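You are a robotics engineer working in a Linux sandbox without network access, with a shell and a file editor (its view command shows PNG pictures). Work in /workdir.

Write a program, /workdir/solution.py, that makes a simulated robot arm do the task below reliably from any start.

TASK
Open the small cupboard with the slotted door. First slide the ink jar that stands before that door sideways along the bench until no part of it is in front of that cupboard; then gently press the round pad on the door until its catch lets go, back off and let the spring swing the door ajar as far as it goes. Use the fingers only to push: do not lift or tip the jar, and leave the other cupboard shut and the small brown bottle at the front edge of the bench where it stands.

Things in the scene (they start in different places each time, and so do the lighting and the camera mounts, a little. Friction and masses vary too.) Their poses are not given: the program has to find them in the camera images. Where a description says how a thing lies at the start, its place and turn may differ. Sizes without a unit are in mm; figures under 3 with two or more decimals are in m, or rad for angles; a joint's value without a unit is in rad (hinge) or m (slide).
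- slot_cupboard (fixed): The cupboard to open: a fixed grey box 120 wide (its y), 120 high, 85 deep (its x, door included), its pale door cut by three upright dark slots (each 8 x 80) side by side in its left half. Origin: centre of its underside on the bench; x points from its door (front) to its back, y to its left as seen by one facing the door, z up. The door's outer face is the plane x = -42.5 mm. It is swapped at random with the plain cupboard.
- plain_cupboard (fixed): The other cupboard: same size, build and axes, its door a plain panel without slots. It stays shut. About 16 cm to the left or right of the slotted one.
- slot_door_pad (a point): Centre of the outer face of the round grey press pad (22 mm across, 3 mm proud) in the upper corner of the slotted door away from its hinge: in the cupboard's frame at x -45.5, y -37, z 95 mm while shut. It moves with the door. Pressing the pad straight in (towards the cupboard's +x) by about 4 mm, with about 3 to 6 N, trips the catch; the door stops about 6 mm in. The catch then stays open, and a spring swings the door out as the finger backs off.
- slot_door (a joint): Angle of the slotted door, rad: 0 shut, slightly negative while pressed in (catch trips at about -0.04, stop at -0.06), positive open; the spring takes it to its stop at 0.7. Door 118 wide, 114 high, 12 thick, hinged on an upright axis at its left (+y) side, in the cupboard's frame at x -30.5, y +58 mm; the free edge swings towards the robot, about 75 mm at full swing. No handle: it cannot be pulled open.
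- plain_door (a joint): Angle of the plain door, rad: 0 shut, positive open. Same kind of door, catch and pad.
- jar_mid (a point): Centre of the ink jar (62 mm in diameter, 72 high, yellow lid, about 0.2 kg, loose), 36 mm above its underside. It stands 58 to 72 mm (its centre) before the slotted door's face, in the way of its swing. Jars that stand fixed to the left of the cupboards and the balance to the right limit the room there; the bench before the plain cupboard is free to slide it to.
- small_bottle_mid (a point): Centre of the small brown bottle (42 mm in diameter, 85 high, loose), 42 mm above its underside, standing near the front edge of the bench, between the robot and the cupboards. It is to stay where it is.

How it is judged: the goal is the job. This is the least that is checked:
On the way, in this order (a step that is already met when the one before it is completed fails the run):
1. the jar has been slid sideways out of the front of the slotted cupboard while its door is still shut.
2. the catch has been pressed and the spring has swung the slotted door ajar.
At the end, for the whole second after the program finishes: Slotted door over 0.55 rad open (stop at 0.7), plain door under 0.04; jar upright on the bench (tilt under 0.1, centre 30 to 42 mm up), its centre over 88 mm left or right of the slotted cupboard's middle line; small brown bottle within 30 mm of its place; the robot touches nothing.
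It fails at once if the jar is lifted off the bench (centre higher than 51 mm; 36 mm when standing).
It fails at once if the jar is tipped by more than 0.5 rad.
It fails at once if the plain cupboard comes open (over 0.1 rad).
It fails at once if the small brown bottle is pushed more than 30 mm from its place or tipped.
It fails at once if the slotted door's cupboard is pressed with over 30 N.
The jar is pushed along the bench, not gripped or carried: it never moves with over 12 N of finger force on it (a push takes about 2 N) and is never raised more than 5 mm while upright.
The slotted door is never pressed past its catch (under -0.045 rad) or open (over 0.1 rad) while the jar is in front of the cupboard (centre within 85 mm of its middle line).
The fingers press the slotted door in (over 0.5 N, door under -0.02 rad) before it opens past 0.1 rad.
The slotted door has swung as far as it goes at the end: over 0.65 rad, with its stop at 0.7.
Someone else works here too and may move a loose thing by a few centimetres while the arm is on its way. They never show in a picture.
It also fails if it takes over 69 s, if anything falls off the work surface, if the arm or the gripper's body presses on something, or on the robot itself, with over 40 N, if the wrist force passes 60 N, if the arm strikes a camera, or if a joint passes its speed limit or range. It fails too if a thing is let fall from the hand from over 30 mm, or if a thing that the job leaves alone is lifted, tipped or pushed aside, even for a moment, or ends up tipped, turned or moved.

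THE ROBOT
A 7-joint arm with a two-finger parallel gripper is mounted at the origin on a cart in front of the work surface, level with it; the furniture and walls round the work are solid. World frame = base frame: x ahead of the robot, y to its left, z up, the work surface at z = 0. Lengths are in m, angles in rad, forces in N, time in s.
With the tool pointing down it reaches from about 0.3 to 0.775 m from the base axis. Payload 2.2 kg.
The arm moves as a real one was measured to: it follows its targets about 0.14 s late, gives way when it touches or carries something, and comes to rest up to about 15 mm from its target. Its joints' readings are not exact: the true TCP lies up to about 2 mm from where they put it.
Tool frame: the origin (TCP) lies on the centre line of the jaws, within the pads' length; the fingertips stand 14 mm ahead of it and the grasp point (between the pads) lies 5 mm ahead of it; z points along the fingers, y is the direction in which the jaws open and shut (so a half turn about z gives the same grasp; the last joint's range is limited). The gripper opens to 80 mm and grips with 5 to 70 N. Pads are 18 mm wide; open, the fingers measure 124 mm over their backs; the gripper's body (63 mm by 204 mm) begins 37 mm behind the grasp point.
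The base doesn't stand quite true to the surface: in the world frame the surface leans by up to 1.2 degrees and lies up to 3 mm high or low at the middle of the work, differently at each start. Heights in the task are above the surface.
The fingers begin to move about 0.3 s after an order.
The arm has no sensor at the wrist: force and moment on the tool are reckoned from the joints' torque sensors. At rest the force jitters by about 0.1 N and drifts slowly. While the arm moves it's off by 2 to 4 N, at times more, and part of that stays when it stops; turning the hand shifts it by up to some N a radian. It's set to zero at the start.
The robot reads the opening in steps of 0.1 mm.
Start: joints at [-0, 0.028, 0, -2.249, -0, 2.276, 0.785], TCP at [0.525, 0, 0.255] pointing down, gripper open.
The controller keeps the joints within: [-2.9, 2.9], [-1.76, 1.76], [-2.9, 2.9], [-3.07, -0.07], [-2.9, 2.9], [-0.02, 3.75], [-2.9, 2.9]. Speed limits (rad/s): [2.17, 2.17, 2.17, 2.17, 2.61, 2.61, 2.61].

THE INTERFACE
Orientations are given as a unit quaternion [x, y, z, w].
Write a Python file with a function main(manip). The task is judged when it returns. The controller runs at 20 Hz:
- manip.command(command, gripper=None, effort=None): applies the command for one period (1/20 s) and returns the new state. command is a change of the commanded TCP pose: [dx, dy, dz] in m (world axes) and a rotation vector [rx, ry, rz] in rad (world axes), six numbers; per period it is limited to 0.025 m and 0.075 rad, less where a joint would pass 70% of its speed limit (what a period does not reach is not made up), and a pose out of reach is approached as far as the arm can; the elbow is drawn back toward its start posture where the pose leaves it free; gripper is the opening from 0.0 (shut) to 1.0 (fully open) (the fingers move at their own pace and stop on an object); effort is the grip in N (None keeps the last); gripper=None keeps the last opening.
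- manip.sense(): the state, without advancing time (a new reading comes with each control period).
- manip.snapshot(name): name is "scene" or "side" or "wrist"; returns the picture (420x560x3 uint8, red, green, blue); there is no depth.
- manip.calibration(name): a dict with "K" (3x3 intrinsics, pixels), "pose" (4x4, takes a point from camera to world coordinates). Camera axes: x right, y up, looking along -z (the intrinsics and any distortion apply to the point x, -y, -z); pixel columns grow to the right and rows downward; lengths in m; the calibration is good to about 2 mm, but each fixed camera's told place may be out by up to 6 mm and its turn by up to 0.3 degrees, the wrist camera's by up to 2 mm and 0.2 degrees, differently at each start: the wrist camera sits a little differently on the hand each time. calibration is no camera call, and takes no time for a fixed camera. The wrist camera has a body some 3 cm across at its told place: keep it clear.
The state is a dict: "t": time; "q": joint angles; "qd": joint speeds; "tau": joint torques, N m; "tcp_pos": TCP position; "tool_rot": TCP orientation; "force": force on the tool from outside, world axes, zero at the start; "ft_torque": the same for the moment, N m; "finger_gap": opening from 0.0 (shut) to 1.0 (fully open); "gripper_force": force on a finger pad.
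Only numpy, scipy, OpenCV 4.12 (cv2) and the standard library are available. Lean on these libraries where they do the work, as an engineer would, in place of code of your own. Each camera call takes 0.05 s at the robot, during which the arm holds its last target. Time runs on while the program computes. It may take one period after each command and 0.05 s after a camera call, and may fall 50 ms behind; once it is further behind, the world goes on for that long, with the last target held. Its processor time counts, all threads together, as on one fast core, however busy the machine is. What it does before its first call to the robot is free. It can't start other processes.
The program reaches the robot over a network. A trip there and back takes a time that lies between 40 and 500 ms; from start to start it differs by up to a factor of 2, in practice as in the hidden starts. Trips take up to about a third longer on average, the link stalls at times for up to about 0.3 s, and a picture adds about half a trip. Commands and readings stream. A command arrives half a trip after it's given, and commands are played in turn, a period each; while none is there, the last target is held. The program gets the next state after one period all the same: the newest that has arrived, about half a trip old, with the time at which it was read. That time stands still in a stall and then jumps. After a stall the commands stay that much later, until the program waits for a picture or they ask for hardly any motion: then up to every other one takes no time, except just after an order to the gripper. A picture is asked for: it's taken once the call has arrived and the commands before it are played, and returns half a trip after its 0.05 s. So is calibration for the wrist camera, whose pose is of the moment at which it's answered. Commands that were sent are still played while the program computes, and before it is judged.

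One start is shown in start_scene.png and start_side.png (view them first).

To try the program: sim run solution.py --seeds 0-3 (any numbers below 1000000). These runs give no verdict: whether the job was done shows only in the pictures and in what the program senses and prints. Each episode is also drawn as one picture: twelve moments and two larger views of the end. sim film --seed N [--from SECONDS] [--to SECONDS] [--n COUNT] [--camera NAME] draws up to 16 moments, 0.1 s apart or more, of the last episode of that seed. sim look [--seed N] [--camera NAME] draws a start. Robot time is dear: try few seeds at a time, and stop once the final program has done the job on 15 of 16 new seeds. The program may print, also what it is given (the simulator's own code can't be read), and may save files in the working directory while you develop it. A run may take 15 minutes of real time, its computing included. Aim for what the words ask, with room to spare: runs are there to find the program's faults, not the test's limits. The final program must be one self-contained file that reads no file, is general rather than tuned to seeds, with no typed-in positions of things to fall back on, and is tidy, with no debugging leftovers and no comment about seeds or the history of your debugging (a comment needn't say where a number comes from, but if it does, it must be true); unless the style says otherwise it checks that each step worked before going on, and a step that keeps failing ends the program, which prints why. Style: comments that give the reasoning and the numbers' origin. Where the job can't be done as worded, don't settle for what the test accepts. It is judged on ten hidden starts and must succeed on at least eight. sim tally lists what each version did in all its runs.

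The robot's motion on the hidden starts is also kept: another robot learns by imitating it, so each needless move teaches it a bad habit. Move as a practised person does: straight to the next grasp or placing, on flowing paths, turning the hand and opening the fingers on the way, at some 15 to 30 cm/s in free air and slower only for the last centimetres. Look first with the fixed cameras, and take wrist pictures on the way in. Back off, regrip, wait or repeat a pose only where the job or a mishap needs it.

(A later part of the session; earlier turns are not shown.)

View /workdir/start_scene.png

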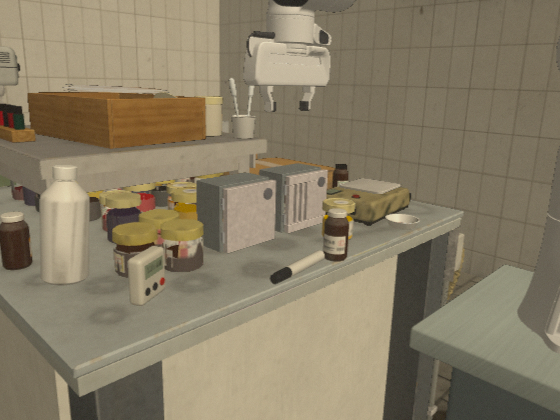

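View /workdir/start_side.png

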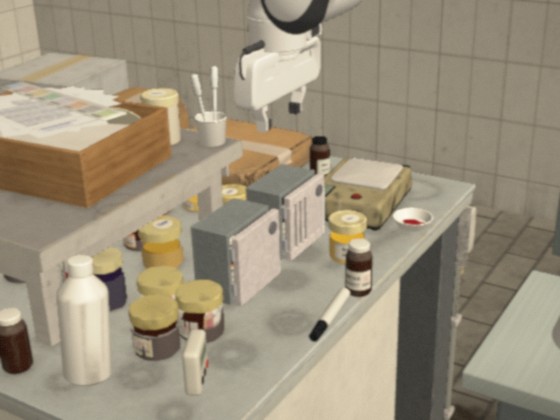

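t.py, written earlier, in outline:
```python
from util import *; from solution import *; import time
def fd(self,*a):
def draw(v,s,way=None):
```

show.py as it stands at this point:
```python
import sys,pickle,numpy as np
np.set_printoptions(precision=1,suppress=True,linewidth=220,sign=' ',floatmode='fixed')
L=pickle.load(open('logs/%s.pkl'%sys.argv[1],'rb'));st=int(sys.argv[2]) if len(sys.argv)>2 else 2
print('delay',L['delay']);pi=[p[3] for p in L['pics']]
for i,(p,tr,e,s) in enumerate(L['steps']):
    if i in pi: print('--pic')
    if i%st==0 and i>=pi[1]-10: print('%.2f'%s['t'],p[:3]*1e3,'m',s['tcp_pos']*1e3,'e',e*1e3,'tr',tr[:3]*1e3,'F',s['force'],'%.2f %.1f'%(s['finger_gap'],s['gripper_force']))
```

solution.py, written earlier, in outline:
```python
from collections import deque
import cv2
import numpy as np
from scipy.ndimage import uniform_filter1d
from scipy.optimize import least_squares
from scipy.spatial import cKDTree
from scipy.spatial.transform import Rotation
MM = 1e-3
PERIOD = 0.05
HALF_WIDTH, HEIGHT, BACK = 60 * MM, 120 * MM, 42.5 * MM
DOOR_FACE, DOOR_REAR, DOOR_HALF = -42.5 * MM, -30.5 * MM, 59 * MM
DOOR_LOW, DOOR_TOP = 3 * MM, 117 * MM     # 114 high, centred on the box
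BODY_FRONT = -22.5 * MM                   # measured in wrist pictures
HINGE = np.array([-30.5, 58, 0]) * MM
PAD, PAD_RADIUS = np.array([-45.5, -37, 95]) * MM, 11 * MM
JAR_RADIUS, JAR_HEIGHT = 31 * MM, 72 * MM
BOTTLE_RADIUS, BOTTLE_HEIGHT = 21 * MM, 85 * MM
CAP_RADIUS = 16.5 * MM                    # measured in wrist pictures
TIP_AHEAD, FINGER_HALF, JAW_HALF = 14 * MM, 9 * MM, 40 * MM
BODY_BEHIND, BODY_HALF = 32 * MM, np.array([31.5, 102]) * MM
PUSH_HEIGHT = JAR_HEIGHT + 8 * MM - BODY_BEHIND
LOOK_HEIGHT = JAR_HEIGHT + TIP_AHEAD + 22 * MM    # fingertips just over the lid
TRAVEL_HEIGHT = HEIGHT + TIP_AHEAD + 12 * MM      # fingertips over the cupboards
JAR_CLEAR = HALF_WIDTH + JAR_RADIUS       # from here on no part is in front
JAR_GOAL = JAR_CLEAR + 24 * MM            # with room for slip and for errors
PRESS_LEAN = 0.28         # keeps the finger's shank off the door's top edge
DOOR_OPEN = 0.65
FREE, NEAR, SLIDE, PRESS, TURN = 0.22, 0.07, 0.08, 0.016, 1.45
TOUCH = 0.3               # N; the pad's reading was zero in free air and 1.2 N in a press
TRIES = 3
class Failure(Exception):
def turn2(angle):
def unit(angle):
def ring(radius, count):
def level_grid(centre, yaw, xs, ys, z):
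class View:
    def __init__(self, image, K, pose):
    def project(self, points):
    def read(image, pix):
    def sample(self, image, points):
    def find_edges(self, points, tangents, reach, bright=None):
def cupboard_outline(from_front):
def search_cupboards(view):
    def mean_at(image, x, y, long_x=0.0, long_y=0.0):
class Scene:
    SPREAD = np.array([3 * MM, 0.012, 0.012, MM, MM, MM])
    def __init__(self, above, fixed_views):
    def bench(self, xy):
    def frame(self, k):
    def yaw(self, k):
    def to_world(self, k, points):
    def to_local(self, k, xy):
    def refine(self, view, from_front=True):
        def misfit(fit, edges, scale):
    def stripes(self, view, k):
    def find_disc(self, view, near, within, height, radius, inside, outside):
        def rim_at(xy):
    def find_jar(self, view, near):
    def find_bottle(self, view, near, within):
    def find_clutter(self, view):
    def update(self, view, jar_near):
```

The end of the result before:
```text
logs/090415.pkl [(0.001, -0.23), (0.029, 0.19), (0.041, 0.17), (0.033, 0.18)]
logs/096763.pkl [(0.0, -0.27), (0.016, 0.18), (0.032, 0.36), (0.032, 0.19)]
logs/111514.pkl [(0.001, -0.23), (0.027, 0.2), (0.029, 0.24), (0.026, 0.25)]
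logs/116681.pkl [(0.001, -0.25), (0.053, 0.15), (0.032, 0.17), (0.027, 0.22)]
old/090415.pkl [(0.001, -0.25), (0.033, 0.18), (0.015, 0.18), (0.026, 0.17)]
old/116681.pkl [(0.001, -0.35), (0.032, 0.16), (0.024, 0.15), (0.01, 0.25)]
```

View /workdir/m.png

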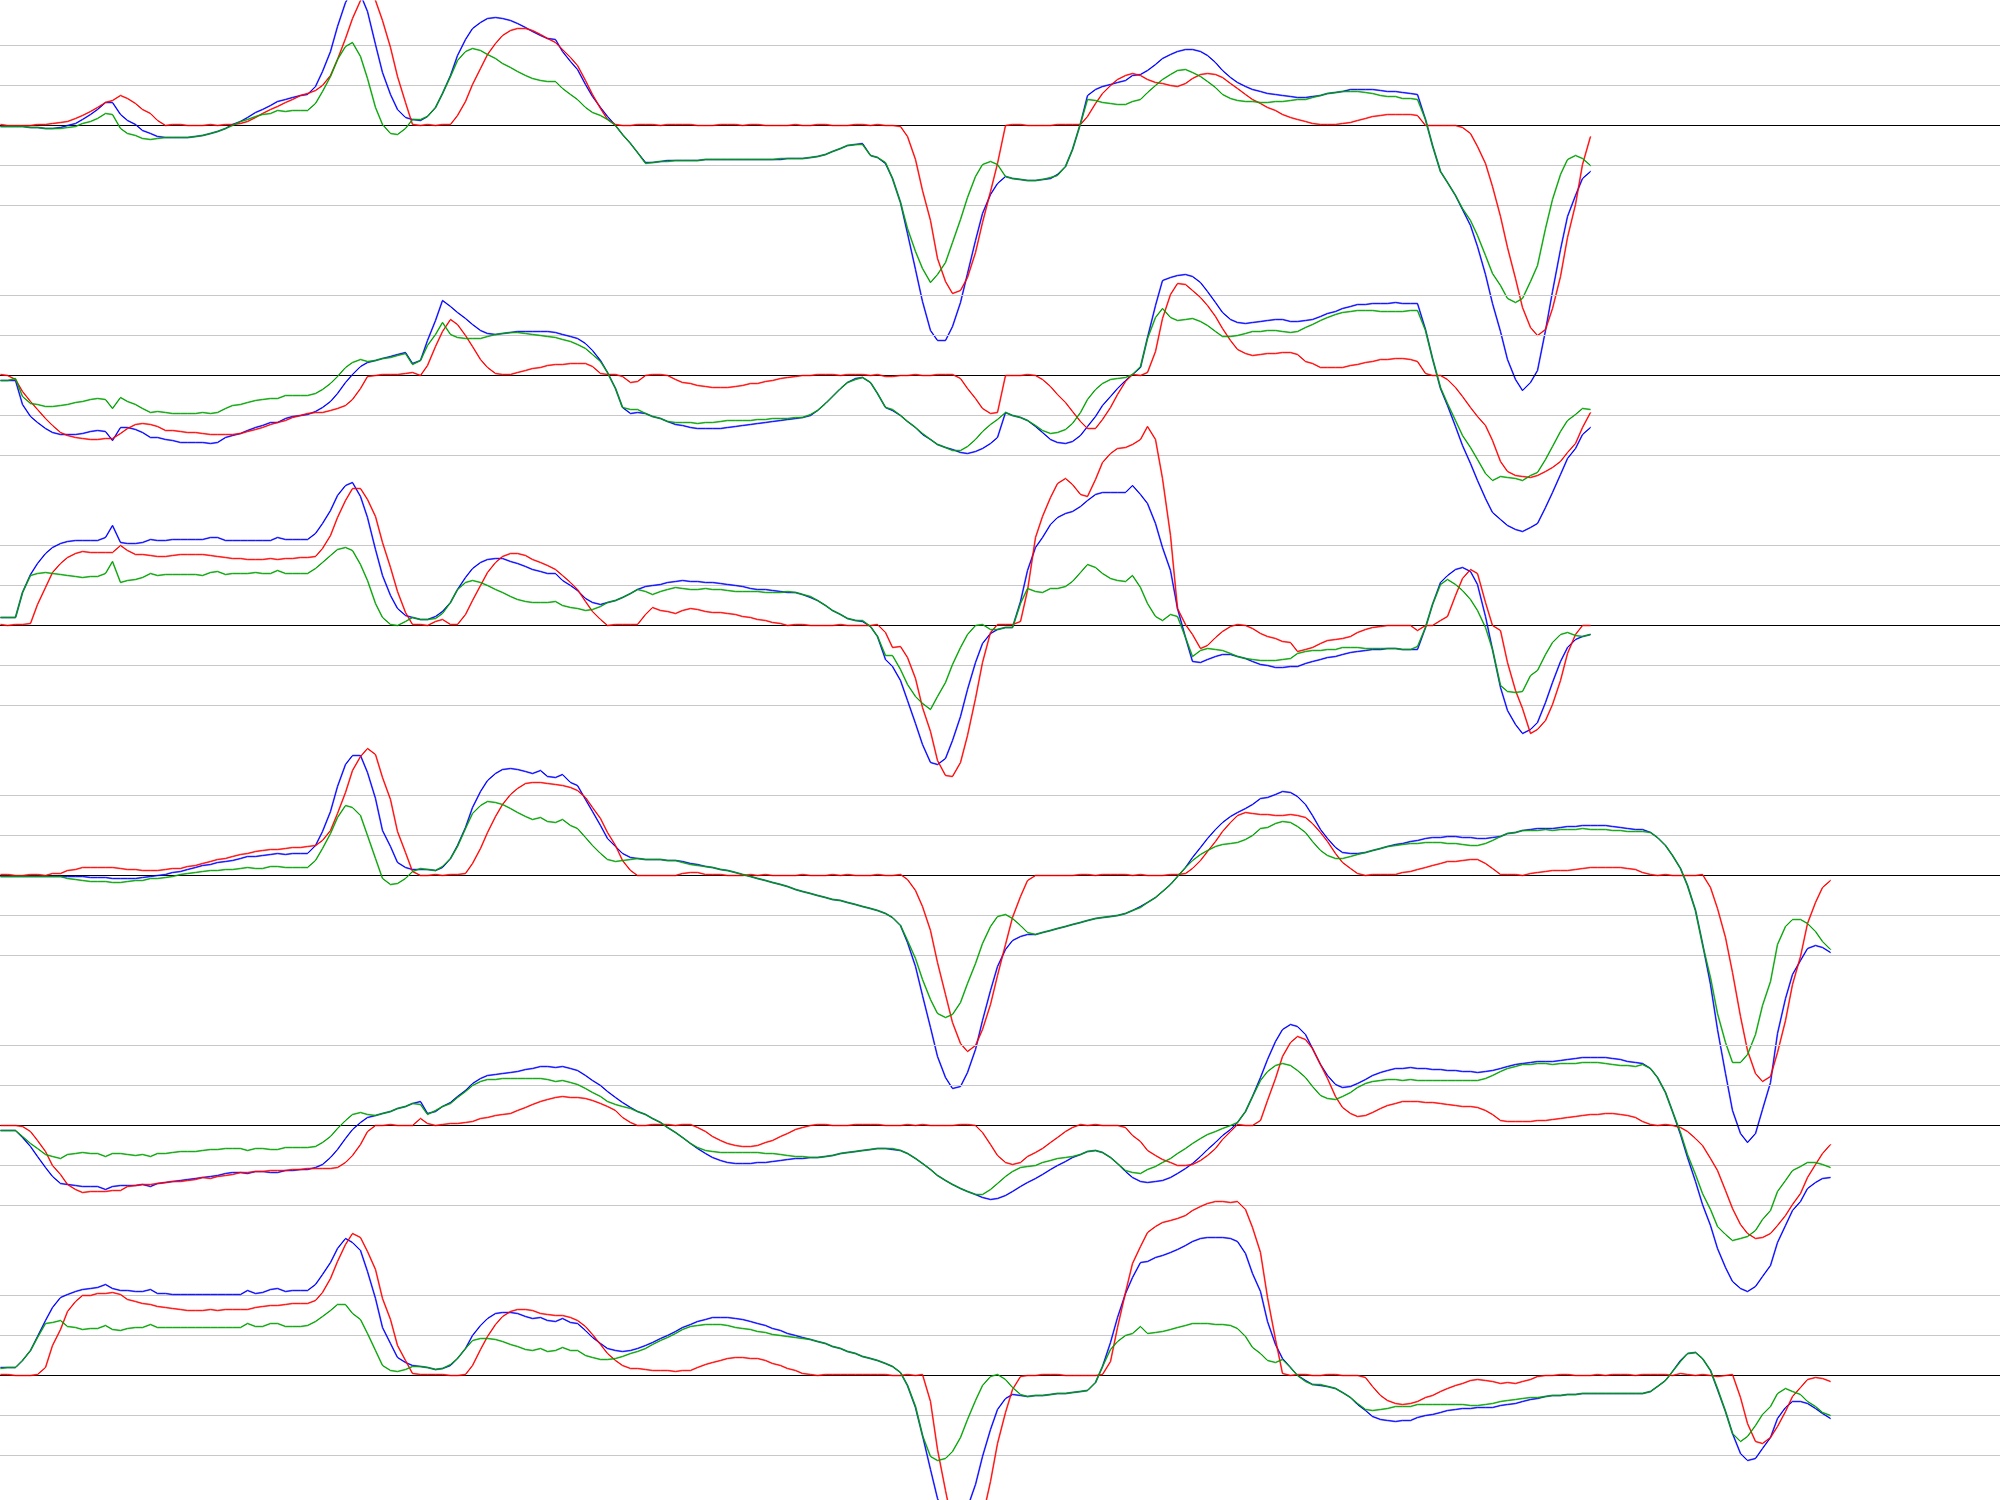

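```bash
cd /workdir; cat > fitp.py <<'E'
import pickle,numpy as np
from scipy.optimize import least_squares
np.set_printoptions(precision=1,suppress=True,linewidth=200)
J=[1,3,5];dt=.01
def plant(x,q,v,c):
    M=np.array([[x[0],x[3],x[5]],[x[4],x[1],x[6]],[x[7],x[8],x[2]]]);D,w,b=x[9:12],x[12:15],x[15:18]+(q[...,:1]-.3)*x[18:21]
    Mi=np.linalg.inv(M);vf=v+dt*(c-q-b-D*v)@Mi.T;f=np.zeros_like(v)
    for _ in range(3):
        for j in range(3):
            f[...,j]=np.clip(f[...,j]+(vf-dt*f@Mi.T)[...,j]/(dt*Mi[j,j]),-w[j],w[j])
    v=vf-dt*f@Mi.T;return q+dt*v,v
if __name__=='__main__':
  R=pickle.load(open('id.pkl','rb'));n=950;tt=np.arange(n)*dt
  def data(dl):
    Cs=[];Qs=[]
    for (f,C,Q,V,T,pi),d in zip(R,dl):
        Tn=np.maximum.accumulate(T-.05*np.arange(len(T)))+.05*np.arange(len(T))-T[0]
        Cs.append(np.stack([np.interp(tt-d,Tn,C[:,j]) for j in J],1));Qs.append(np.stack([np.interp(tt,T-T[0],Q[:,j]) for j in J],1))
    return np.stack(Cs,1),np.stack(Qs,1)
  def res(p):
    x=p[:21];C,Q=data(p[21:]);q=Q[0].copy();v=q*0;o=[]
    for k in range(n): q,v=plant(x,q,v,C[k]);o.append(q-Q[k])
    return np.array(o)[::5].ravel()*1e3
  p=np.r_[.015,.008,.004,np.zeros(6),.15,.13,.1,.015,.016,.013,-.008,0,.003,0,0,0,[.1]*len(R)]
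  s=least_squares(res,p,loss='soft_l1',x_scale=.01,diff_step=None,max_nfev=25);print(s.x*1e3,np.sqrt((s.fun.reshape(-1,3)**2).mean(0)));np.save('plant.npy',s.x[:21])
E
time OMP_NUM_THREADS=1 python3 fitp.py
```

```text
[ 19.3   4.8   3.9   0.7  10.8  -0.4  -1.9  12.6  -7.3 166.1 133.  113.9  21.2  21.1  18.  -10.5  -1.2  -1.8  41.7 -44.6 -11.2 106.6 117.2 118.   94.9 103.3  96. ] [7.9 7.  5.5]
/workdir/fitp.py:7: RuntimeWarning: overflow encountered in matmul
  Mi=np.linalg.inv(M);vf=v+dt*(c-q-b-D*v)@Mi.T;f=np.zeros_like(v)
/workdir/fitp.py:7: RuntimeWarning: invalid value encountered in add
  Mi=np.linalg.inv(M);vf=v+dt*(c-q-b-D*v)@Mi.T;f=np.zeros_like(v)
/workdir/fitp.py:23: RuntimeWarning: overflow encountered in multiply
  return np.array(o)[::5].ravel()*1e3

real	0m50.590s
user	0m50.202s
sys	0m0.119s
```

```bash
cd /workdir; cat > summ.py <<'E'
import sys,glob,pickle,numpy as np,cv2
from solution import *
np.set_printoptions(precision=1,suppress=True,linewidth=220,sign=' ',floatmode='fixed')
def sc(d):
    s=Scene.__new__(Scene);s.__dict__.update(d);return s
if __name__=='__main__':
 for f in sorted(sum([glob.glob(a) for a in sys.argv[1:]],[])):
    L=pickle.load(open(f,'rb'));S=L['steps'];pi=[p[3] for p in L['pics']]
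    if len(L['scenes'])<3: print(f,'short');continue
    s=sc(L['scenes'][-1]);way,gap=L['ways'][-1];a,b=pi[L['scenes'][-2]['pic']],pi[L['scenes'][-1]['pic']]
    P=np.array([x[3]['tcp_pos'] for x in S[a:b]]);G=np.array([x[3]['gripper_force'] for x in S[a:b]]);E=np.array([x[2] for x in S[a:b]])
    h=P[:,2]-[s.bench(p) for p in P];n=unit(way[-1,2]-s.side*np.pi/2);t=unit(way[-1,2])
    push=G>0.05;first=push.argmax();last=len(G)-push[::-1].argmax();low=h<.088;i=np.arange(len(G))
    rng=lambda v:np.array([v.min(),v.max()])*1e3
    G2=np.array([x[3]['gripper_force'] for x in S[b:]]);P2=np.array([x[3]['tcp_pos'] for x in S[b:]]);dep=(P2-at_pad(s,0)[:3])@s.frame(s.slotted)[0][:,0]
    k=(G2>.3).argmax()
    print(f[-10:-4],'side%+d gap%3.0f'%(s.side,gap*1e3),'desc',rng(-E[low&(i<first),0]),rng(-E[low&(i<first),1]),'push x',rng(-E[push,0]),'h',rng(h[push]-.04),'yaw',rng(E[push,5]).round(),'lift',rng(-E[low&(i>last),0]),'Fj %.1f'%G.max(),'jar off',np.array([(s.jar-way[-1,:2])@n,(s.jar-way[-1,:2])@t])*1e3,'touch %.1f max %.1f'%(dep[k]*1e3,dep.max()*1e3),(P2[k]-at_pad(s,0)[:3])[1:]*1e3,'Fp %.1f'%G2.max())
E
python3 summ.py 'old/*' ; python3 summ.py 'logs/*'; cat > pv.py <<'E'
import sys,glob,pickle
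from summ import *
from t import draw
rows=[]
for f in sum([glob.glob(a) for a in sys.argv[1:]],[]):
    L=pickle.load(open(f,'rb'));row=[]
    for d in L['scenes'][-3:]:
        p=L['pics'][d['pic']];v=View(*p[:3]);s=sc(d);v.shift=s.fit[9:];row.append(draw(v,s,L['ways'][-1][0] if L['ways'] else None))
    p=L['pics'][-1];v=View(*p[:3]);v.shift=s.fit[9:];im=p[0].copy()
    c=np.array([(DOOR_FACE,-DOOR_HALF,DOOR_TOP),(DOOR_FACE,DOOR_HALF,DOOR_TOP),(DOOR_REAR,DOOR_HALF,DOOR_TOP),(DOOR_REAR,-DOOR_HALF,DOOR_TOP)])
    cv2.polylines(im,[v.project(s.to_world(s.slotted,(c-HINGE)@Rotation.from_euler('z',-.7).as_matrix().T+HINGE)).round().astype(np.int32)],True,(255,0,0));cv2.putText(im,f[-10:-4],(5,20),0,.7,(255,0,0),2)
    rows.append(np.hstack((row+[im]*4)[:4]))
cv2.imwrite('m.png',np.vstack(rows)[...,::-1])
E
python3 pv.py 'logs/*'
```

View /workdir/m.png

```text
090415 side+1 gap 36 desc [-2.3  4.6] [-2.3  1.3] push x [-2.2  5.4] h [  4.7  10.5] yaw [-20.0   2.0] lift [-2.0  6.6] Fj 0.3 jar off [-6.6 -5.0] touch 1.2 max 7.3 [-0.3  0.0] Fp 1.9
116681 side-1 gap 17 desc [-5.0  2.8] [-1.7  0.1] push x [-0.9  5.8] h [  1.2  10.5] yaw [-10.0  13.0] lift [-0.8  4.4] Fj 0.3 jar off [-3.0 -5.2] touch 0.5 max 7.8 [ 0.7  2.5] Fp 2.5
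090415 side+1 gap 36 desc [-0.4  5.8] [-2.3  0.3] push x [-1.8  2.8] h [  7.6  11.2] yaw [-3.0  1.0] lift [-3.4  2.2] Fj 0.3 jar off [-6.9 -2.9] touch 0.5 max 7.5 [-0.7 -2.2] Fp 2.4
096763 side+1 gap 23 desc [  0.6  10.1] [-1.6  0.0] push x [-1.2  2.3] h [ 5.1  7.4] yaw [-5.0  4.0] lift [-2.9 -0.3] Fj 0.2 jar off [ 7.0 -2.6] touch 0.6 max 7.6 [-1.1  0.1] Fp 2.9
111514 side+1 gap 39 desc [ 3.6  9.9] [-2.8  0.4] push x [-5.4  3.0] h [  3.9  29.6] yaw [-3.0  5.0] lift [ 2.9  2.9] Fj 0.6 jar off [ 0.3 -6.8] touch 0.1 max 7.1 [-1.0 -0.7] Fp 2.8
Traceback (most recent call last):
  File "/workdir/summ.py", line 17, in <module>
    print(f[-10:-4],'side%+d gap%3.0f'%(s.side,gap*1e3),'desc',rng(-E[low&(i<first),0]),rng(-E[low&(i<first),1]),'push x',rng(-E[push,0]),'h',rng(h[push]-.04),'yaw',rng(E[push,5]).round(),'lift',rng(-E[low&(i>last),0]),'Fj %.1f'%G.max(),'jar off',np.array([(s.jar-way[-1,:2])@n,(s.jar-way[-1,:2])@t])*1e3,'touch %.1f max %.1f'%(dep[k]*1e3,dep.max()*1e3),(P2[k]-at_pad(s,0)[:3])[1:]*1e3,'Fp %.1f'%G2.max())
                                                                                                                                                                                                   ~~~^^^^^^^^^^^^^^^^^^^^
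  File "/workdir/summ.py", line 14, in <lambda>
    rng=lambda v:np.array([v.min(),v.max()])*1e3
                           ~~~~~^^
ValueError: zero-size array to reduction operation minimum which has no identity
```

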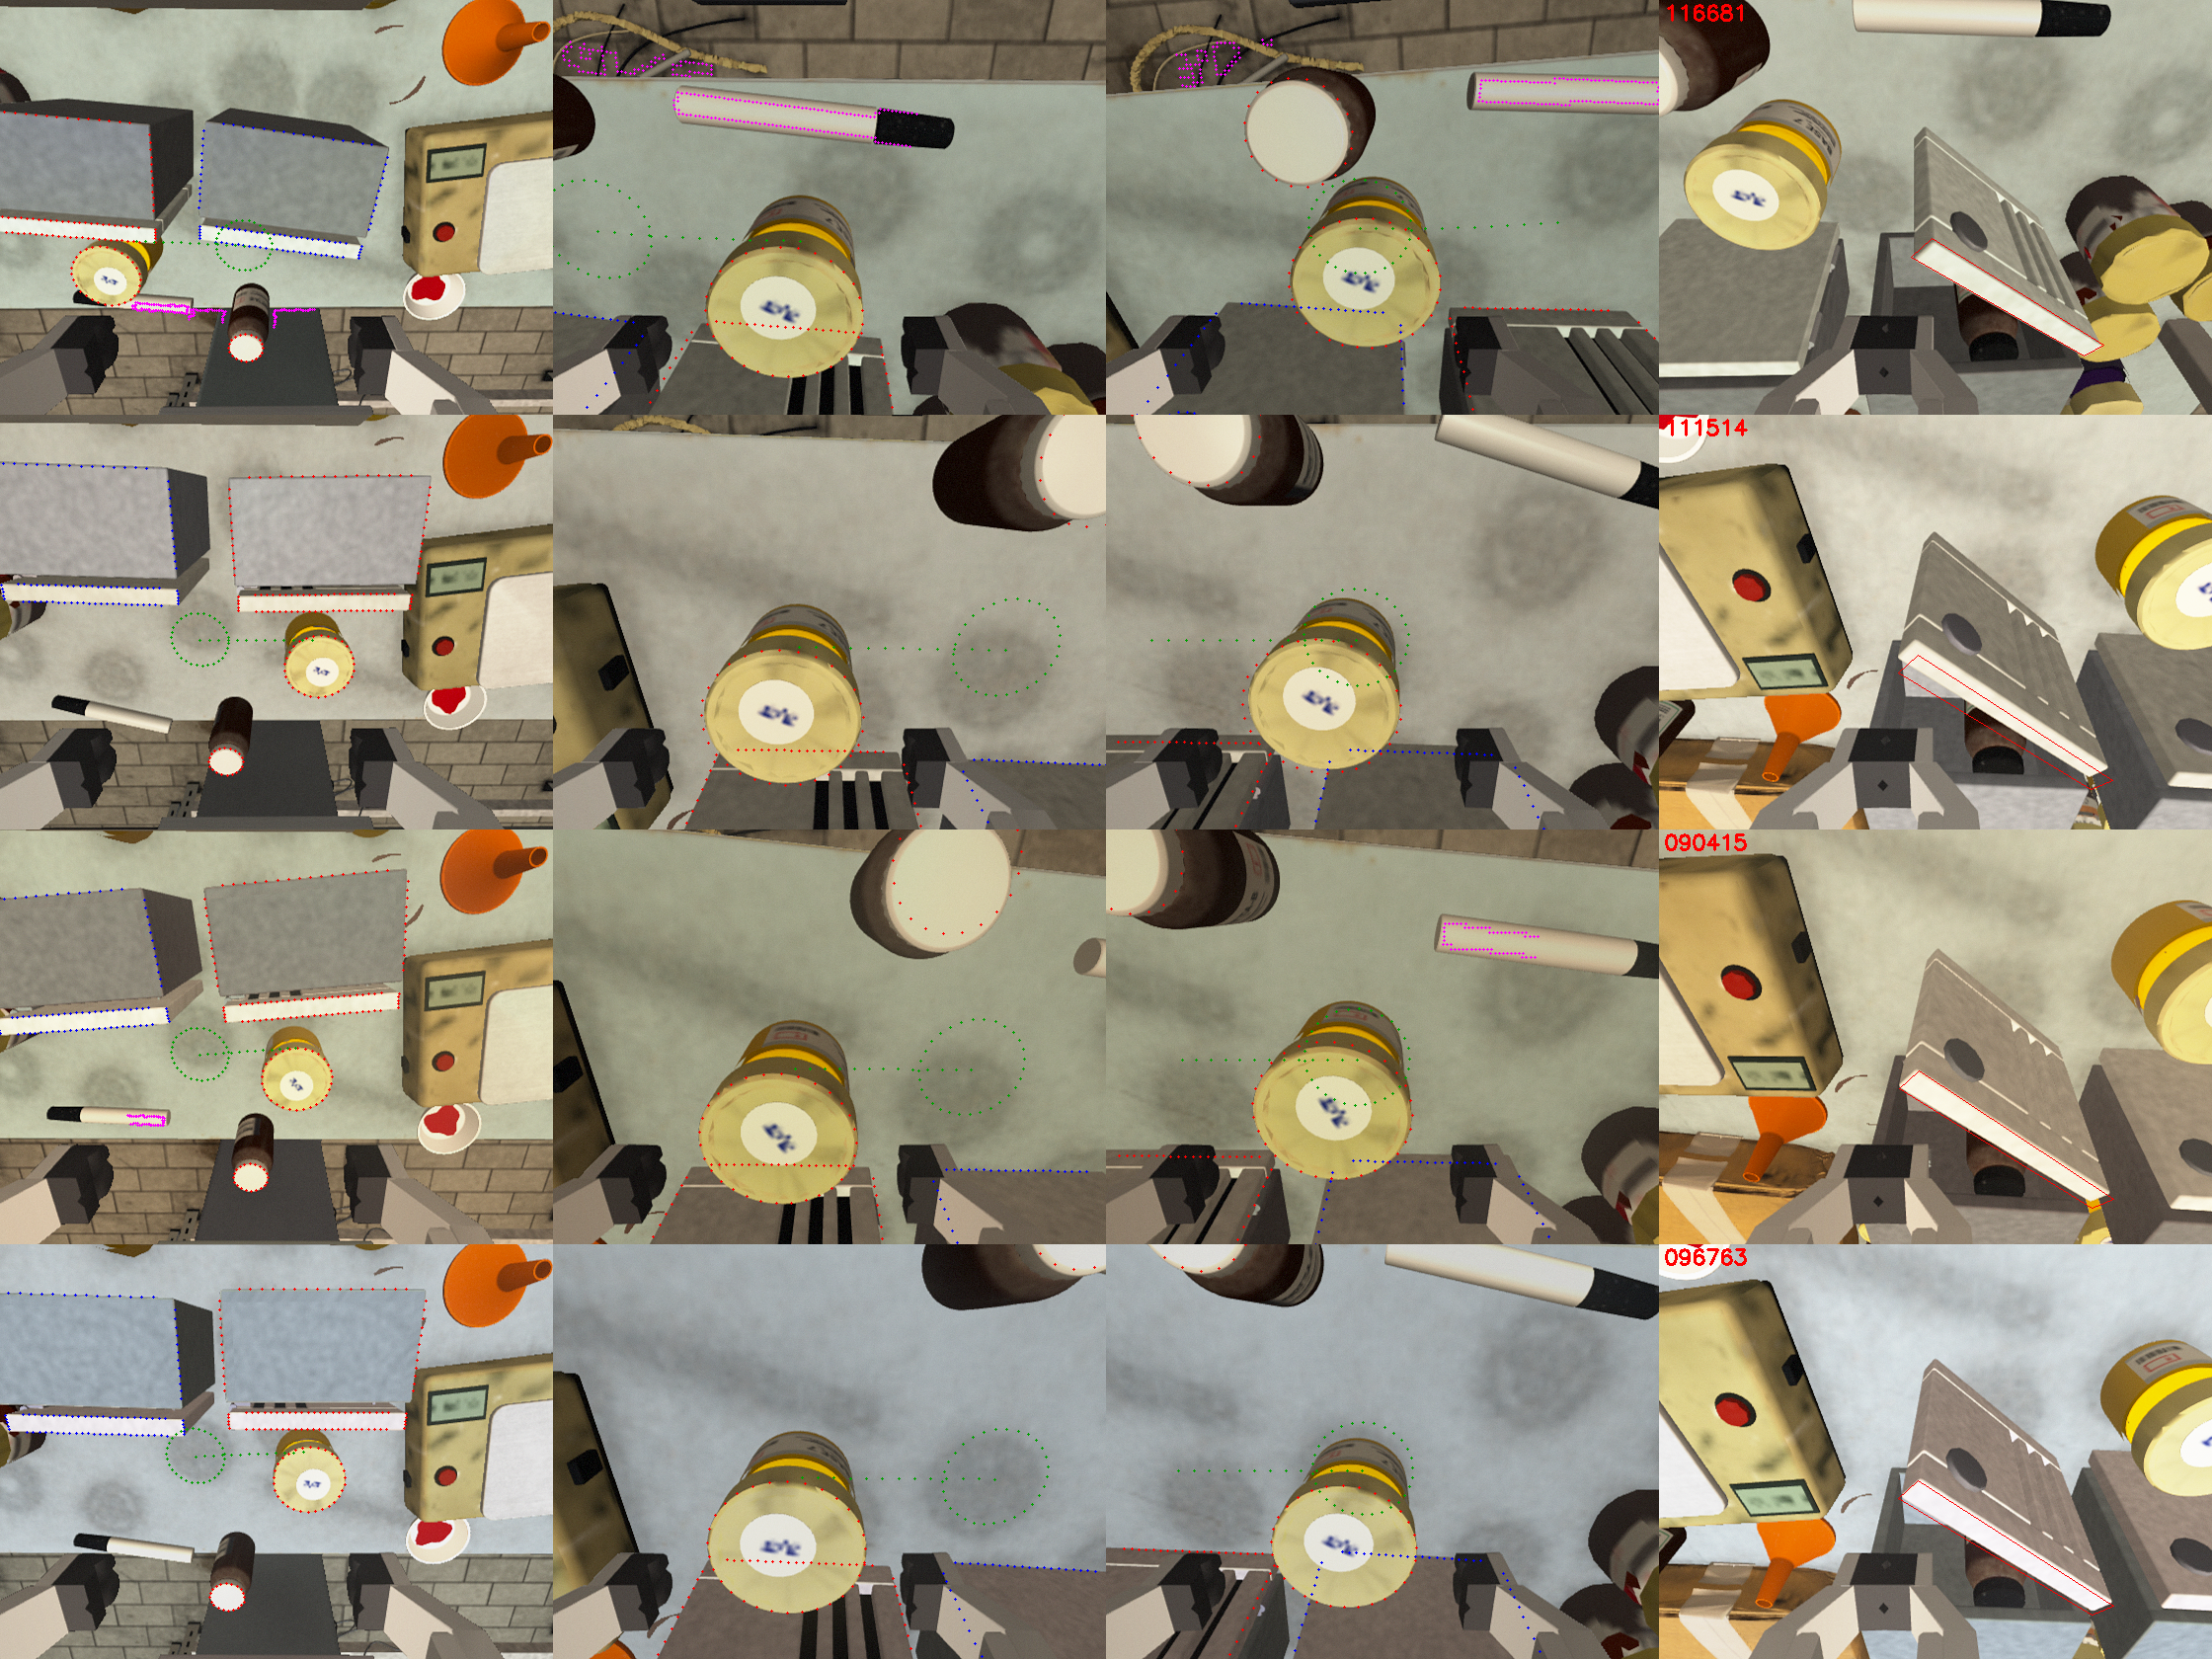

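```bash
cd /workdir; python3 show.py 111514 1 | sed -n 10,75p | cut -c1-170; echo; python3 show.py 116681 1 | sed -n 10,45p| cut -c1-170; sim film --seed 4 --from 4.4 --to 7.7 --n 12 --camera wrist
```

```text
3.37 [462.0 -52.5 104.4] m [456.1 -51.7 104.1] e [ 5.9 -0.8  0.3 -7.2 -0.3 11.5] tr [ 6.7 -0.7  6.9] F [-3.0 -3.4 -4.0] 1.00 0.0
3.42 [462.0 -52.5 104.4] m [455.5 -51.3 100.9] e [ 6.6 -1.2  3.5 -7.9 -2.4  1.2] tr [ 7.3 -0.7  6.9] F [-3.6 -4.5 -2.8] 1.00 0.0
3.47 [462.0 -52.5 104.4] m [455.1 -51.0  99.1] e [ 6.9 -1.5  5.4 -8.4 -3.9 -4.4] tr [ 7.8 -0.8  7.3] F [-2.9 -3.8 -2.3] 1.00 0.0
--pic
3.82 [461.8 -52.5 103.8] m [458.1 -51.1 100.2] e [  3.9  -1.4   4.2  -8.0   1.3 -11.5] tr [ 8.3 -1.0  7.7] F [-3.7 -3.3 -2.1] 1.00 0.0
3.87 [461.2 -52.5 102.5] m [458.2 -51.1 100.3] e [  3.8  -1.4   4.1  -7.9   1.4 -11.6] tr [ 8.7 -1.1  8.1] F [-4.0 -3.2 -2.4] 1.00 0.0
3.92 [460.6 -52.4 100.5] m [458.2 -51.1 100.2] e [  3.6  -1.4   3.5  -7.9   1.3 -12.4] tr [ 9.0 -1.2  8.5] F [-3.9 -3.1 -2.5] 1.00 0.0
3.97 [460.0 -52.4  97.8] m [458.2 -51.1 100.3] e [  3.1  -1.4   2.2  -7.9   1.4 -13.9] tr [ 9.3 -1.4  8.8] F [-3.9 -2.9 -2.4] 1.00 0.0
4.02 [459.4 -52.4  94.5] m [458.2 -51.1 100.3] e [  2.4  -1.3   0.2  -7.8   1.4 -15.8] tr [ 9.6 -1.5  9.0] F [-3.8 -2.9 -2.5] 1.00 0.0
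4.07 [459.0 -52.4  91.0] m [458.2 -51.1 100.3] e [  2.3  -1.3  -0.3  -7.7   1.3 -16.4] tr [ 9.8 -1.6  9.0] F [-3.9 -3.0 -2.2] 1.00 0.0
4.12 [459.0 -52.4  87.5] m [458.1 -51.0 100.1] e [  2.2  -1.4  -0.7  -7.7   1.1 -17.0] tr [10.0 -1.7  9.0] F [-4.0 -3.2 -1.8] 1.00 0.0
4.17 [459.0 -52.4  84.0] m [458.1 -51.0  99.6] e [  2.1  -1.4  -0.7  -7.6   1.2 -17.7] tr [10.2 -1.8  8.9] F [-3.6 -3.0 -1.6] 1.00 0.0
4.22 [459.0 -52.4  80.5] m [458.2 -51.0  98.4] e [  1.8  -1.4  -0.6  -7.4   1.9 -18.8] tr [10.4 -2.0  8.9] F [-3.4 -2.9 -1.2] 1.00 0.0
4.26 [459.0 -52.4  77.0] m [458.5 -51.0  97.1] e [  1.4  -1.4   0.1  -7.1   3.8 -19.7] tr [10.6 -2.1  8.8] F [-3.3 -2.7 -1.4] 1.00 0.0
4.32 [459.0 -52.4  73.5] m [459.4 -51.1  95.0] e [  0.1  -1.3   0.2  -6.4   8.7 -21.5] tr [10.7 -2.2  8.8] F [-4.5 -2.8 -2.2] 1.00 0.0
4.37 [459.0 -52.4  70.0] m [461.1 -51.3  93.2] e [ -1.8  -1.1  -0.1  -5.6  14.3 -22.8] tr [10.7 -2.3  8.8] F [-4.7 -4.2 -1.0] 1.00 0.0
4.42 [459.0 -52.4  66.5] m [463.4 -51.7  91.5] e [ -4.3  -0.7   0.2  -4.8  20.2 -23.7] tr [10.6 -2.4  8.8] F [-4.7 -3.5 -0.8] 1.00 0.0
4.47 [459.0 -52.4  63.0] m [465.6 -52.2  89.5] e [ -6.6  -0.1   0.1  -4.1  24.3 -23.8] tr [10.2 -2.5  8.8] F [-4.0 -3.8 -0.5] 1.00 0.0
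4.52 [459.0 -52.4  59.5] m [467.3 -52.9  87.1] e [ -8.3   0.5  -0.2  -3.5  26.4 -22.8] tr [ 9.6 -2.5  8.9] F [-3.8 -3.8  0.1] 1.00 0.0
4.57 [459.0 -52.4  56.0] m [468.3 -53.5  84.1] e [ -9.4   1.2  -0.1  -3.0  26.9 -21.4] tr [ 8.9 -2.5  8.8] F [-3.2 -3.7 -1.2] 1.00 0.0
4.61 [459.0 -52.4  52.8] m [468.8 -54.0  81.3] e [ -9.8   1.6  -0.8  -2.8  26.4 -20.1] tr [ 8.2 -2.3  8.8] F [-2.6 -3.1 -0.4] 1.00 0.0
4.67 [459.0 -52.4  50.3] m [468.9 -54.6  77.1] e [ -9.9   2.2  -0.1  -2.5  24.8 -17.9] tr [ 7.6 -2.2  8.8] F [-3.0 -2.5 -1.9] 1.00 0.0
4.72 [459.0 -52.4  48.5] m [468.6 -54.9  73.3] e [ -9.6   2.6   0.3  -2.3  22.9 -15.9] tr [ 6.9 -2.0  8.7] F [-3.7 -2.6 -1.2] 1.00 0.0
4.77 [459.0 -52.4  47.3] m [468.1 -55.1  69.4] e [ -9.1   2.7  -0.1  -2.1  20.9 -14.1] tr [ 6.2 -1.8  8.8] F [-4.1 -2.6 -1.5] 1.00 0.0
4.82 [459.0 -52.4  46.9] m [467.4 -55.1  65.7] e [ -8.5   2.8   0.1  -1.9  18.6 -12.2] tr [ 5.5 -1.5  8.8] F [-3.5 -1.4 -0.5] 1.00 0.0
4.87 [459.0 -52.0  46.9] m [466.7 -55.1  62.3] e [ -7.8   2.7   0.0  -1.8  16.1 -10.4] tr [ 4.9 -1.3  8.8] F [-2.7 -2.3 -1.1] 1.00 0.0
4.92 [459.0 -51.3  46.9] m [466.1 -54.8  59.4] e [-7.1  2.4  0.1 -1.8 13.6 -8.9] tr [ 4.2 -1.0  8.8] F [-3.3 -3.7 -2.1] 1.00 0.0
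4.97 [459.0 -50.3  46.9] m [465.4 -54.5  57.1] e [-6.5  2.1 -1.0 -1.7 11.0 -7.5] tr [ 3.5 -0.8  8.8] F [-3.8 -3.3 -3.3] 1.00 0.0
5.02 [458.9 -48.9  46.9] m [464.8 -54.1  55.4] e [-5.9  1.7 -2.6 -1.7  8.4 -6.1] tr [ 3.0 -0.6  8.7] F [-3.0 -3.7 -3.2] 1.00 0.0
5.06 [458.9 -47.1  47.0] m [464.4 -53.7  54.6] e [-5.4  1.3 -4.3 -1.6  6.6 -5.3] tr [ 2.4 -0.5  8.5] F [-2.1 -3.8 -2.9] 1.00 0.0
5.12 [458.9 -45.4  47.0] m [464.2 -52.9  54.1] e [-5.2  0.5 -5.6 -1.2  5.5 -4.0] tr [ 1.9 -0.3  8.1] F [-1.6 -3.9 -2.3] 1.00 0.0
5.17 [458.9 -43.6  47.0] m [464.3 -51.9  54.0] e [-5.3 -0.4 -6.7 -0.9  5.3 -3.1] tr [ 1.5 -0.3  7.6] F [-1.6 -3.4 -3.0] 1.00 0.0
5.20 [458.9 -41.3  47.0] m [464.2 -51.1  54.0] e [-5.3 -0.0 -7.0 -0.7  5.1 -2.6] tr [ 1.0 -0.3  7.0] F [-1.9 -3.2 -2.7] 1.00 0.0
5.27 [458.9 -38.6  47.0] m [463.4 -48.9  53.4] e [-4.4  0.0 -6.5 -0.6  3.1 -1.6] tr [ 0.5 -0.3  6.3] F [-2.5 -2.4 -3.2] 1.00 0.0
5.31 [458.9 -35.4  47.0] m [462.5 -47.3  52.9] e [-3.6  0.2 -5.9 -0.6  1.2 -1.2] tr [ 0.1 -0.3  5.8] F [-2.0 -2.7 -2.0] 1.00 0.0
5.37 [458.9 -31.8  47.0] m [461.5 -44.8  52.2] e [-2.5  0.2 -5.3 -0.5 -1.2 -0.9] tr [-0.2 -0.3  5.2] F [-2.7 -3.7 -2.2] 1.00 0.1
5.42 [458.9 -27.8  47.1] m [461.3 -42.7  52.0] e [-2.3  0.1 -5.1  0.1 -1.9 -0.6] tr [-0.4 -0.3  4.7] F [-2.4 -5.0 -2.0] 1.00 0.3
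5.47 [458.9 -23.8  47.1] m [461.4 -40.5  52.0] e [-2.5  0.3 -5.0  0.5 -1.9 -0.1] tr [-0.6 -0.3  4.3] F [-2.0 -4.5 -1.1] 1.00 0.2
5.52 [458.9 -19.8  47.1] m [461.6 -37.9  52.0] e [-2.7 -0.0 -5.0  1.0 -1.7  0.5] tr [-0.9 -0.3  3.8] F [-1.5 -4.5 -2.3] 1.00 0.2
5.57 [458.9 -15.8  47.1] m [461.8 -34.8  51.9] e [-2.9  0.2 -4.9  1.3 -1.5  0.9] tr [-1.1 -0.3  3.4] F [-1.8 -3.9 -0.8] 1.00 0.3
5.61 [458.8 -11.8  47.1] m [461.9 -32.0  51.9] e [-3.0  0.2 -4.8  1.5 -1.3  1.1] tr [-1.4 -0.3  2.9] F [-1.3 -4.6 -2.0] 1.00 0.2
5.67 [458.8  -7.8  47.2] m [461.8 -27.5  51.7] e [-2.9 -0.3 -4.6  1.7 -1.0  1.2] tr [-1.6 -0.3  2.5] F [-2.2 -4.0 -1.3] 1.00 0.2
5.71 [458.8  -3.8  47.2] m [461.7 -24.1  51.5] e [-2.8  0.3 -4.4  1.8 -0.8  1.2] tr [-1.9 -0.3  2.1] F [-0.9 -3.9 -0.5] 1.00 0.2
5.76 [ 458.8    0.2   47.2] m [461.4 -19.9  51.2] e [-2.5  0.1 -4.1  1.9 -0.8  1.2] tr [-2.2 -0.3  1.7] F [-1.5 -4.3 -0.4] 1.00 0.2
5.82 [ 458.8    4.2   47.2] m [461.0 -14.9  50.9] e [-2.2 -0.1 -3.8  2.0 -0.7  0.9] tr [-2.4 -0.2  1.3] F [-1.0 -4.3 -0.6] 1.00 0.2
5.86 [ 458.8    8.2   47.3] m [460.7 -11.4  50.7] e [-1.8  0.4 -3.5  2.0 -0.8  0.8] tr [-2.6 -0.2  1.0] F [-2.6 -4.9 -2.2] 1.00 0.2
5.92 [ 458.8   12.2   47.3] m [460.2  -6.5  50.4] e [-1.3  0.3 -3.2  2.0 -0.8  0.7] tr [-2.7 -0.2  0.7] F [-3.8 -3.9 -3.3] 1.00 0.2
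5.97 [ 458.8   16.2   47.3] m [459.8  -2.4  50.1] e [-1.0  0.2 -2.9  2.0 -0.7  0.5] tr [-2.9 -0.2  0.4] F [-2.2 -4.1 -1.7] 1.00 0.2
6.02 [ 458.8   20.2   47.3] m [ 459.5    1.6   49.9] e [-0.7  0.2 -2.7  2.0 -0.5  0.5] tr [-3.0 -0.2  0.1] F [-2.8 -2.6 -1.3] 1.00 0.2
6.07 [ 458.7   24.2   47.3] m [ 459.2    5.5   49.8] e [-0.4  0.3 -2.5  2.0 -0.4  0.5] tr [-3.0 -0.1 -0.1] F [-2.4 -3.0 -0.7] 1.00 0.2
6.12 [ 458.7   28.2   47.4] m [ 458.9    9.3   49.7] e [-0.1 -0.3 -2.4  2.0 -0.3  0.4] tr [-3.1 -0.1 -0.3] F [-2.9 -2.0 -1.1] 1.00 0.2
6.17 [ 458.7   32.2   47.4] m [ 458.7   13.1   49.6] e [ 0.1 -0.1 -2.3  2.0 -0.3  0.3] tr [-3.1 -0.1 -0.6] F [-2.3 -3.3  0.4] 1.00 0.2
6.22 [ 458.7   36.2   47.4] m [ 458.5   16.8   49.6] e [ 0.3  0.2 -2.3  2.0 -0.4  0.2] tr [-3.1 -0.2 -0.8] F [-3.1 -4.1 -0.8] 1.00 0.2
6.27 [ 458.7   40.2   47.4] m [ 458.3   20.5   49.5] e [ 0.5 -0.3 -2.2  2.0 -0.5  0.4] tr [-3.0 -0.1 -1.0] F [-2.1 -3.9 -0.2] 1.00 0.2
6.32 [ 458.7   44.2   47.5] m [ 458.1   24.2   49.6] e [ 0.6 -0.0 -2.2  2.0 -0.4  0.4] tr [-3.0 -0.2 -1.2] F [-1.6 -3.7 -0.8] 1.00 0.2
6.37 [ 458.7   48.2   47.5] m [ 457.9   28.0   49.6] e [ 0.8  0.2 -2.2  2.0 -0.3  0.5] tr [-2.9 -0.2 -1.4] F [-2.8 -3.5 -1.3] 1.00 0.2
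6.42 [ 458.7   52.2   47.5] m [ 457.6   31.7   49.5] e [ 1.1 -0.3 -2.2  2.0 -0.5  0.4] tr [-2.9 -0.1 -1.6] F [-2.7 -4.1 -0.3] 1.00 0.2
6.47 [ 458.7   56.2   47.5] m [ 457.4   35.5   49.6] e [ 1.3 -0.1 -2.1  2.0 -0.4  0.3] tr [-2.8 -0.2 -1.8] F [-2.2 -3.6 -0.5] 1.00 0.2
6.51 [ 458.6   60.2   47.6] m [ 457.3   38.7   49.6] e [ 1.4 -0.1 -2.2  2.0 -0.1  0.3] tr [-2.6 -0.2 -2.0] F [-2.9 -3.7 -0.4] 1.00 0.2
6.56 [ 458.6   64.2   47.6] m [ 457.6   42.6   49.9] e [ 1.1  0.0 -2.5  1.9  1.1  0.1] tr [-2.5 -0.2 -2.2] F [-3.3 -3.3 -0.5] 1.00 0.2
6.61 [ 458.6   68.2   47.6] m [ 457.8   46.5   50.3] e [ 0.8  0.1 -2.8  1.8  2.3 -0.1] tr [-2.4 -0.2 -2.4] F [-1.7 -2.4 -0.4] 1.00 0.2
6.67 [ 458.6   71.8   47.6] m [ 457.7   51.0   50.3] e [ 1.0  0.4 -2.8  1.7  2.7 -0.4] tr [-2.3 -0.2 -2.6] F [-2.4 -3.6  0.4] 1.00 0.2
6.72 [ 458.6   74.7   47.6] m [ 457.0   54.7   49.9] e [ 1.6 -0.1 -2.4  1.8  1.9 -0.5] tr [-2.2 -0.2 -2.9] F [-2.4 -3.3 -0.1] 1.00 0.2
6.76 [ 458.6   76.7   47.6] m [ 456.2   57.9   49.2] e [ 2.4 -0.1 -1.6  1.9  0.3 -0.7] tr [-2.1 -0.2 -3.1] F [-2.1 -4.2 -0.3] 1.00 0.2
6.81 [ 458.6   78.0   47.6] m [ 455.2   61.5   48.0] e [ 3.5  0.3 -0.4  2.2 -2.1 -0.8] tr [-1.9 -0.2 -3.3] F [-4.0 -3.9 -1.6] 1.00 0.2
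6.87 [ 458.6   78.4   47.7] m [ 454.1   65.6   46.5] e [ 4.5  0.2  1.1  2.6 -4.9 -1.2] tr [-1.6 -0.1 -3.3] F [-4.0 -3.7 -2.1] 1.00 0.0

3.22 [ 437.4  141.6  105.1] m [ 432.3  143.7  106.0] e [ 5.1 -2.1  0.3  1.3 -1.3  9.5] tr [ 7.4  3.4  6.9] F [-3.5  0.1 -0.6] 1.00 0.0
3.26 [ 437.4  141.6  105.1] m [ 431.6  143.8  103.0] e [ 5.8 -2.2  2.1  0.7 -3.9  9.6] tr [ 7.9  3.2  6.9] F [-3.7  0.7 -0.4] 1.00 0.0
3.32 [ 437.4  141.6  105.1] m [ 430.9  143.8  100.3] e [ 6.4 -2.3  4.8  0.1 -6.3  0.5] tr [ 8.6  3.0  7.2] F [-3.3  0.6  0.5] 1.00 0.0
--pic
3.63 [ 437.5  141.6  104.4] m [ 433.5  143.1  100.8] e [  3.8  -1.6   4.3  -0.8  -2.8 -13.1] tr [ 9.2  2.7  7.8] F [-2.3  0.2  1.5] 1.00 0.0
3.68 [ 437.8  141.5  103.0] m [ 433.7  143.1  100.9] e [  3.8  -1.6   3.5  -0.9  -2.4 -13.4] tr [ 9.7  2.6  8.3] F [-2.5 -0.1  1.4] 1.00 0.0
3.73 [ 438.2  141.5  101.0] m [ 434.0  143.2  101.0] e [  3.9  -1.7   2.0  -1.1  -2.0 -13.7] tr [ 10.1   2.4   8.6] F [-3.2  0.1  1.0] 1.00 0.0
3.78 [ 438.6  141.4   98.2] m [ 435.1  143.3  101.7] e [  2.9  -1.8   0.5  -1.7   0.2 -13.3] tr [ 10.5   2.2   8.9] F [-3.9  0.8  1.3] 1.00 0.0
3.83 [ 439.1  141.4   94.8] m [ 437.5  143.6  103.1] e [  0.2  -2.1   0.2  -3.2   5.5 -12.3] tr [ 10.8   2.0   8.9] F [-5.1  1.7  0.8] 1.00 0.0
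3.88 [ 439.3  141.3   91.3] m [ 441.0  144.0  105.1] e [ -3.4  -2.4  -0.7  -5.2  12.7 -10.6] tr [ 10.9   1.7   9.0] F [-3.5  1.1  0.6] 1.00 0.0
3.93 [ 439.4  141.3   87.8] m [ 444.3  144.1  106.9] e [-7.0 -2.6 -1.8 -6.8 19.1 -8.9] tr [ 10.5   1.5   8.9] F [-3.6  1.5  1.4] 1.00 0.0
3.98 [ 439.4  141.3   84.3] m [ 447.0  144.0  107.7] e [-9.5 -2.4 -3.3 -7.9 23.8 -7.1] tr [ 9.7  1.2  8.7] F [-3.2  1.3  0.4] 1.00 0.0
4.03 [ 439.4  141.3   80.8] m [ 448.8  143.8  107.4] e [-11.0  -2.3  -4.4  -8.5  26.5  -5.9] tr [ 8.9  0.9  8.3] F [-2.4  0.3  0.1] 1.00 0.0
4.08 [ 439.4  141.3   77.3] m [ 449.7  143.4  105.7] e [-11.4  -1.9  -4.7  -8.6  27.4  -5.4] tr [ 8.0  0.7  7.8] F [-2.2  0.7  1.4] 1.00 0.0
4.13 [ 439.4  141.3   73.8] m [ 449.8  143.0  102.9] e [-11.1  -1.6  -4.7  -8.3  26.7  -5.5] tr [ 7.2  0.4  7.3] F [-3.1  0.4  1.5] 1.00 0.0
4.18 [ 439.4  141.3   70.3] m [ 449.3  142.6   99.3] e [-10.2  -1.2  -4.6  -7.9  25.0  -6.1] tr [ 6.3  0.3  6.8] F [-4.8  0.3  2.0] 1.00 0.0
4.23 [ 439.4  141.3   66.8] m [ 448.5  142.2   95.1] e [-9.2 -0.9 -3.8 -7.3 22.5 -6.9] tr [ 5.5  0.1  6.2] F [-3.9  2.0  1.4] 1.00 0.0
4.28 [ 439.4  141.3   63.3] m [ 447.5  141.9   90.6] e [-8.1 -0.6 -2.7 -6.6 19.6 -8.1] tr [ 4.6  0.0  5.8] F [-2.1  1.5  0.9] 1.00 0.0
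4.33 [ 439.4  141.3   59.8] m [ 446.5  141.6   85.9] e [-7.0 -0.3 -1.6 -5.9 16.7 -9.1] tr [ 3.8 -0.0  5.5] F [-1.2  1.1 -0.1] 1.00 0.0
4.39 [ 439.4  141.3   56.3] m [ 445.3  141.3   80.5] e [ -5.9   0.0   0.3  -5.1  13.3 -10.2] tr [ 3.0 -0.1  5.3] F [-1.3  1.4  1.3] 1.00 0.0
4.43 [ 439.4  141.3   52.8] m [ 444.6  141.1   76.7] e [ -5.1   0.2  -0.1  -4.5  10.9 -10.8] tr [ 2.3 -0.1  5.4] F [-2.9  2.6  1.2] 1.00 0.0
4.48 [ 439.4  141.3   50.0] m [ 443.7  141.0   72.4] e [ -4.2   0.3   0.0  -3.9   8.1 -11.6] tr [ 1.8 -0.0  5.4] F [-2.4  2.0 -0.0] 1.00 0.0
4.53 [ 439.4  141.3   47.8] m [ 442.9  140.9   68.2] e [ -3.4   0.5  -0.0  -3.3   5.7 -12.2] tr [ 1.3 -0.0  5.4] F [-4.4  1.7  2.0] 1.00 0.0
4.58 [ 439.4  141.3   46.4] m [ 442.2  140.7   64.4] e [ -2.8   0.6   0.3  -2.8   3.5 -12.5] tr [ 0.9  0.0  5.4] F [-3.6  2.5  1.6] 1.00 0.0
4.63 [ 439.4  141.3   45.6] m [ 441.6  140.7   60.8] e [ -2.2   0.6  -0.3  -2.3   1.6 -12.8] tr [ 0.6  0.1  5.4] F [-3.2  1.5  0.6] 1.00 0.0
4.68 [ 439.4  141.3   45.6] m [ 441.1  140.7   57.6] e [ -1.7   0.6   0.1  -1.8  -0.1 -13.2] tr [ 0.4  0.2  5.4] F [-3.7  0.2  0.7] 1.00 0.0
4.72 [ 439.4  141.0   45.6] m [ 440.8  140.7   55.3] e [ -1.3   0.6   0.3  -1.3  -1.3 -13.4] tr [ 0.2  0.3  5.4] F [-2.4  1.1 -0.2] 1.00 0.0
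4.78 [ 439.4  140.3   45.6] m [ 440.5  140.7   52.8] e [ -1.0   0.6   0.0  -0.6  -2.8 -13.6] tr [ 0.0  0.3  5.4] F [-2.3  1.1 -1.0] 1.00 0.0
4.84 [ 439.4  139.2   45.6] m [ 440.2  140.7   51.1] e [ -0.8   0.6  -1.2   0.2  -3.9 -13.3] tr [-0.1  0.4  5.4] F [-2.2  1.5 -0.1] 1.00 0.0
4.88 [ 439.4  137.8   45.6] m [ 439.9  140.6   50.3] e [ -0.5   0.7  -2.5   1.0  -4.9 -12.8] tr [-0.2  0.5  5.3] F [-1.9  1.0  0.0] 1.00 0.0
4.93 [ 439.4  136.1   45.6] m [ 439.6  140.3   49.8] e [ -0.2   1.0  -3.4   1.9  -5.9 -12.1] tr [-0.2  0.5  5.0] F [-2.6  1.2 -0.0] 1.00 0.0
4.98 [ 439.4  134.3   45.6] m [ 439.5  139.8   49.6] e [ -0.0   0.0  -4.0   2.8  -6.3 -11.4] tr [-0.3  0.7  4.6] F [-2.1  1.4  0.5] 1.00 0.0
5.03 [ 439.4  132.5   45.6] m [ 439.3  139.0   49.4] e [  0.1  -0.1  -3.8   3.7  -6.8 -10.3] tr [-0.3  0.7  4.2] F [-2.8  2.1 -0.8] 1.00 0.0
5.08 [ 439.4  130.2   45.6] m [ 439.6  138.1   49.3] e [-0.2  0.0 -3.7  4.2 -6.0 -8.5] tr [-0.2  0.6  3.7] F [-2.5  1.7 -0.5] 1.00 0.0
5.13 [ 439.3  127.5   45.6] m [ 440.3  136.9   49.5] e [-0.9 -0.1 -3.9  4.4 -4.2 -6.2] tr [-0.3  0.7  3.3] F [-3.1  1.2 -0.2] 1.00 0.0
5.18 [ 439.2  124.4   45.5] m [ 441.1  135.5   49.6] e [-1.7 -0.1 -4.0  4.8 -2.2 -3.3] tr [-0.4  0.6  2.9] F [-2.9  1.4  0.0] 1.00 0.0
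picture: /workdir/pics/part_1_4.png
```

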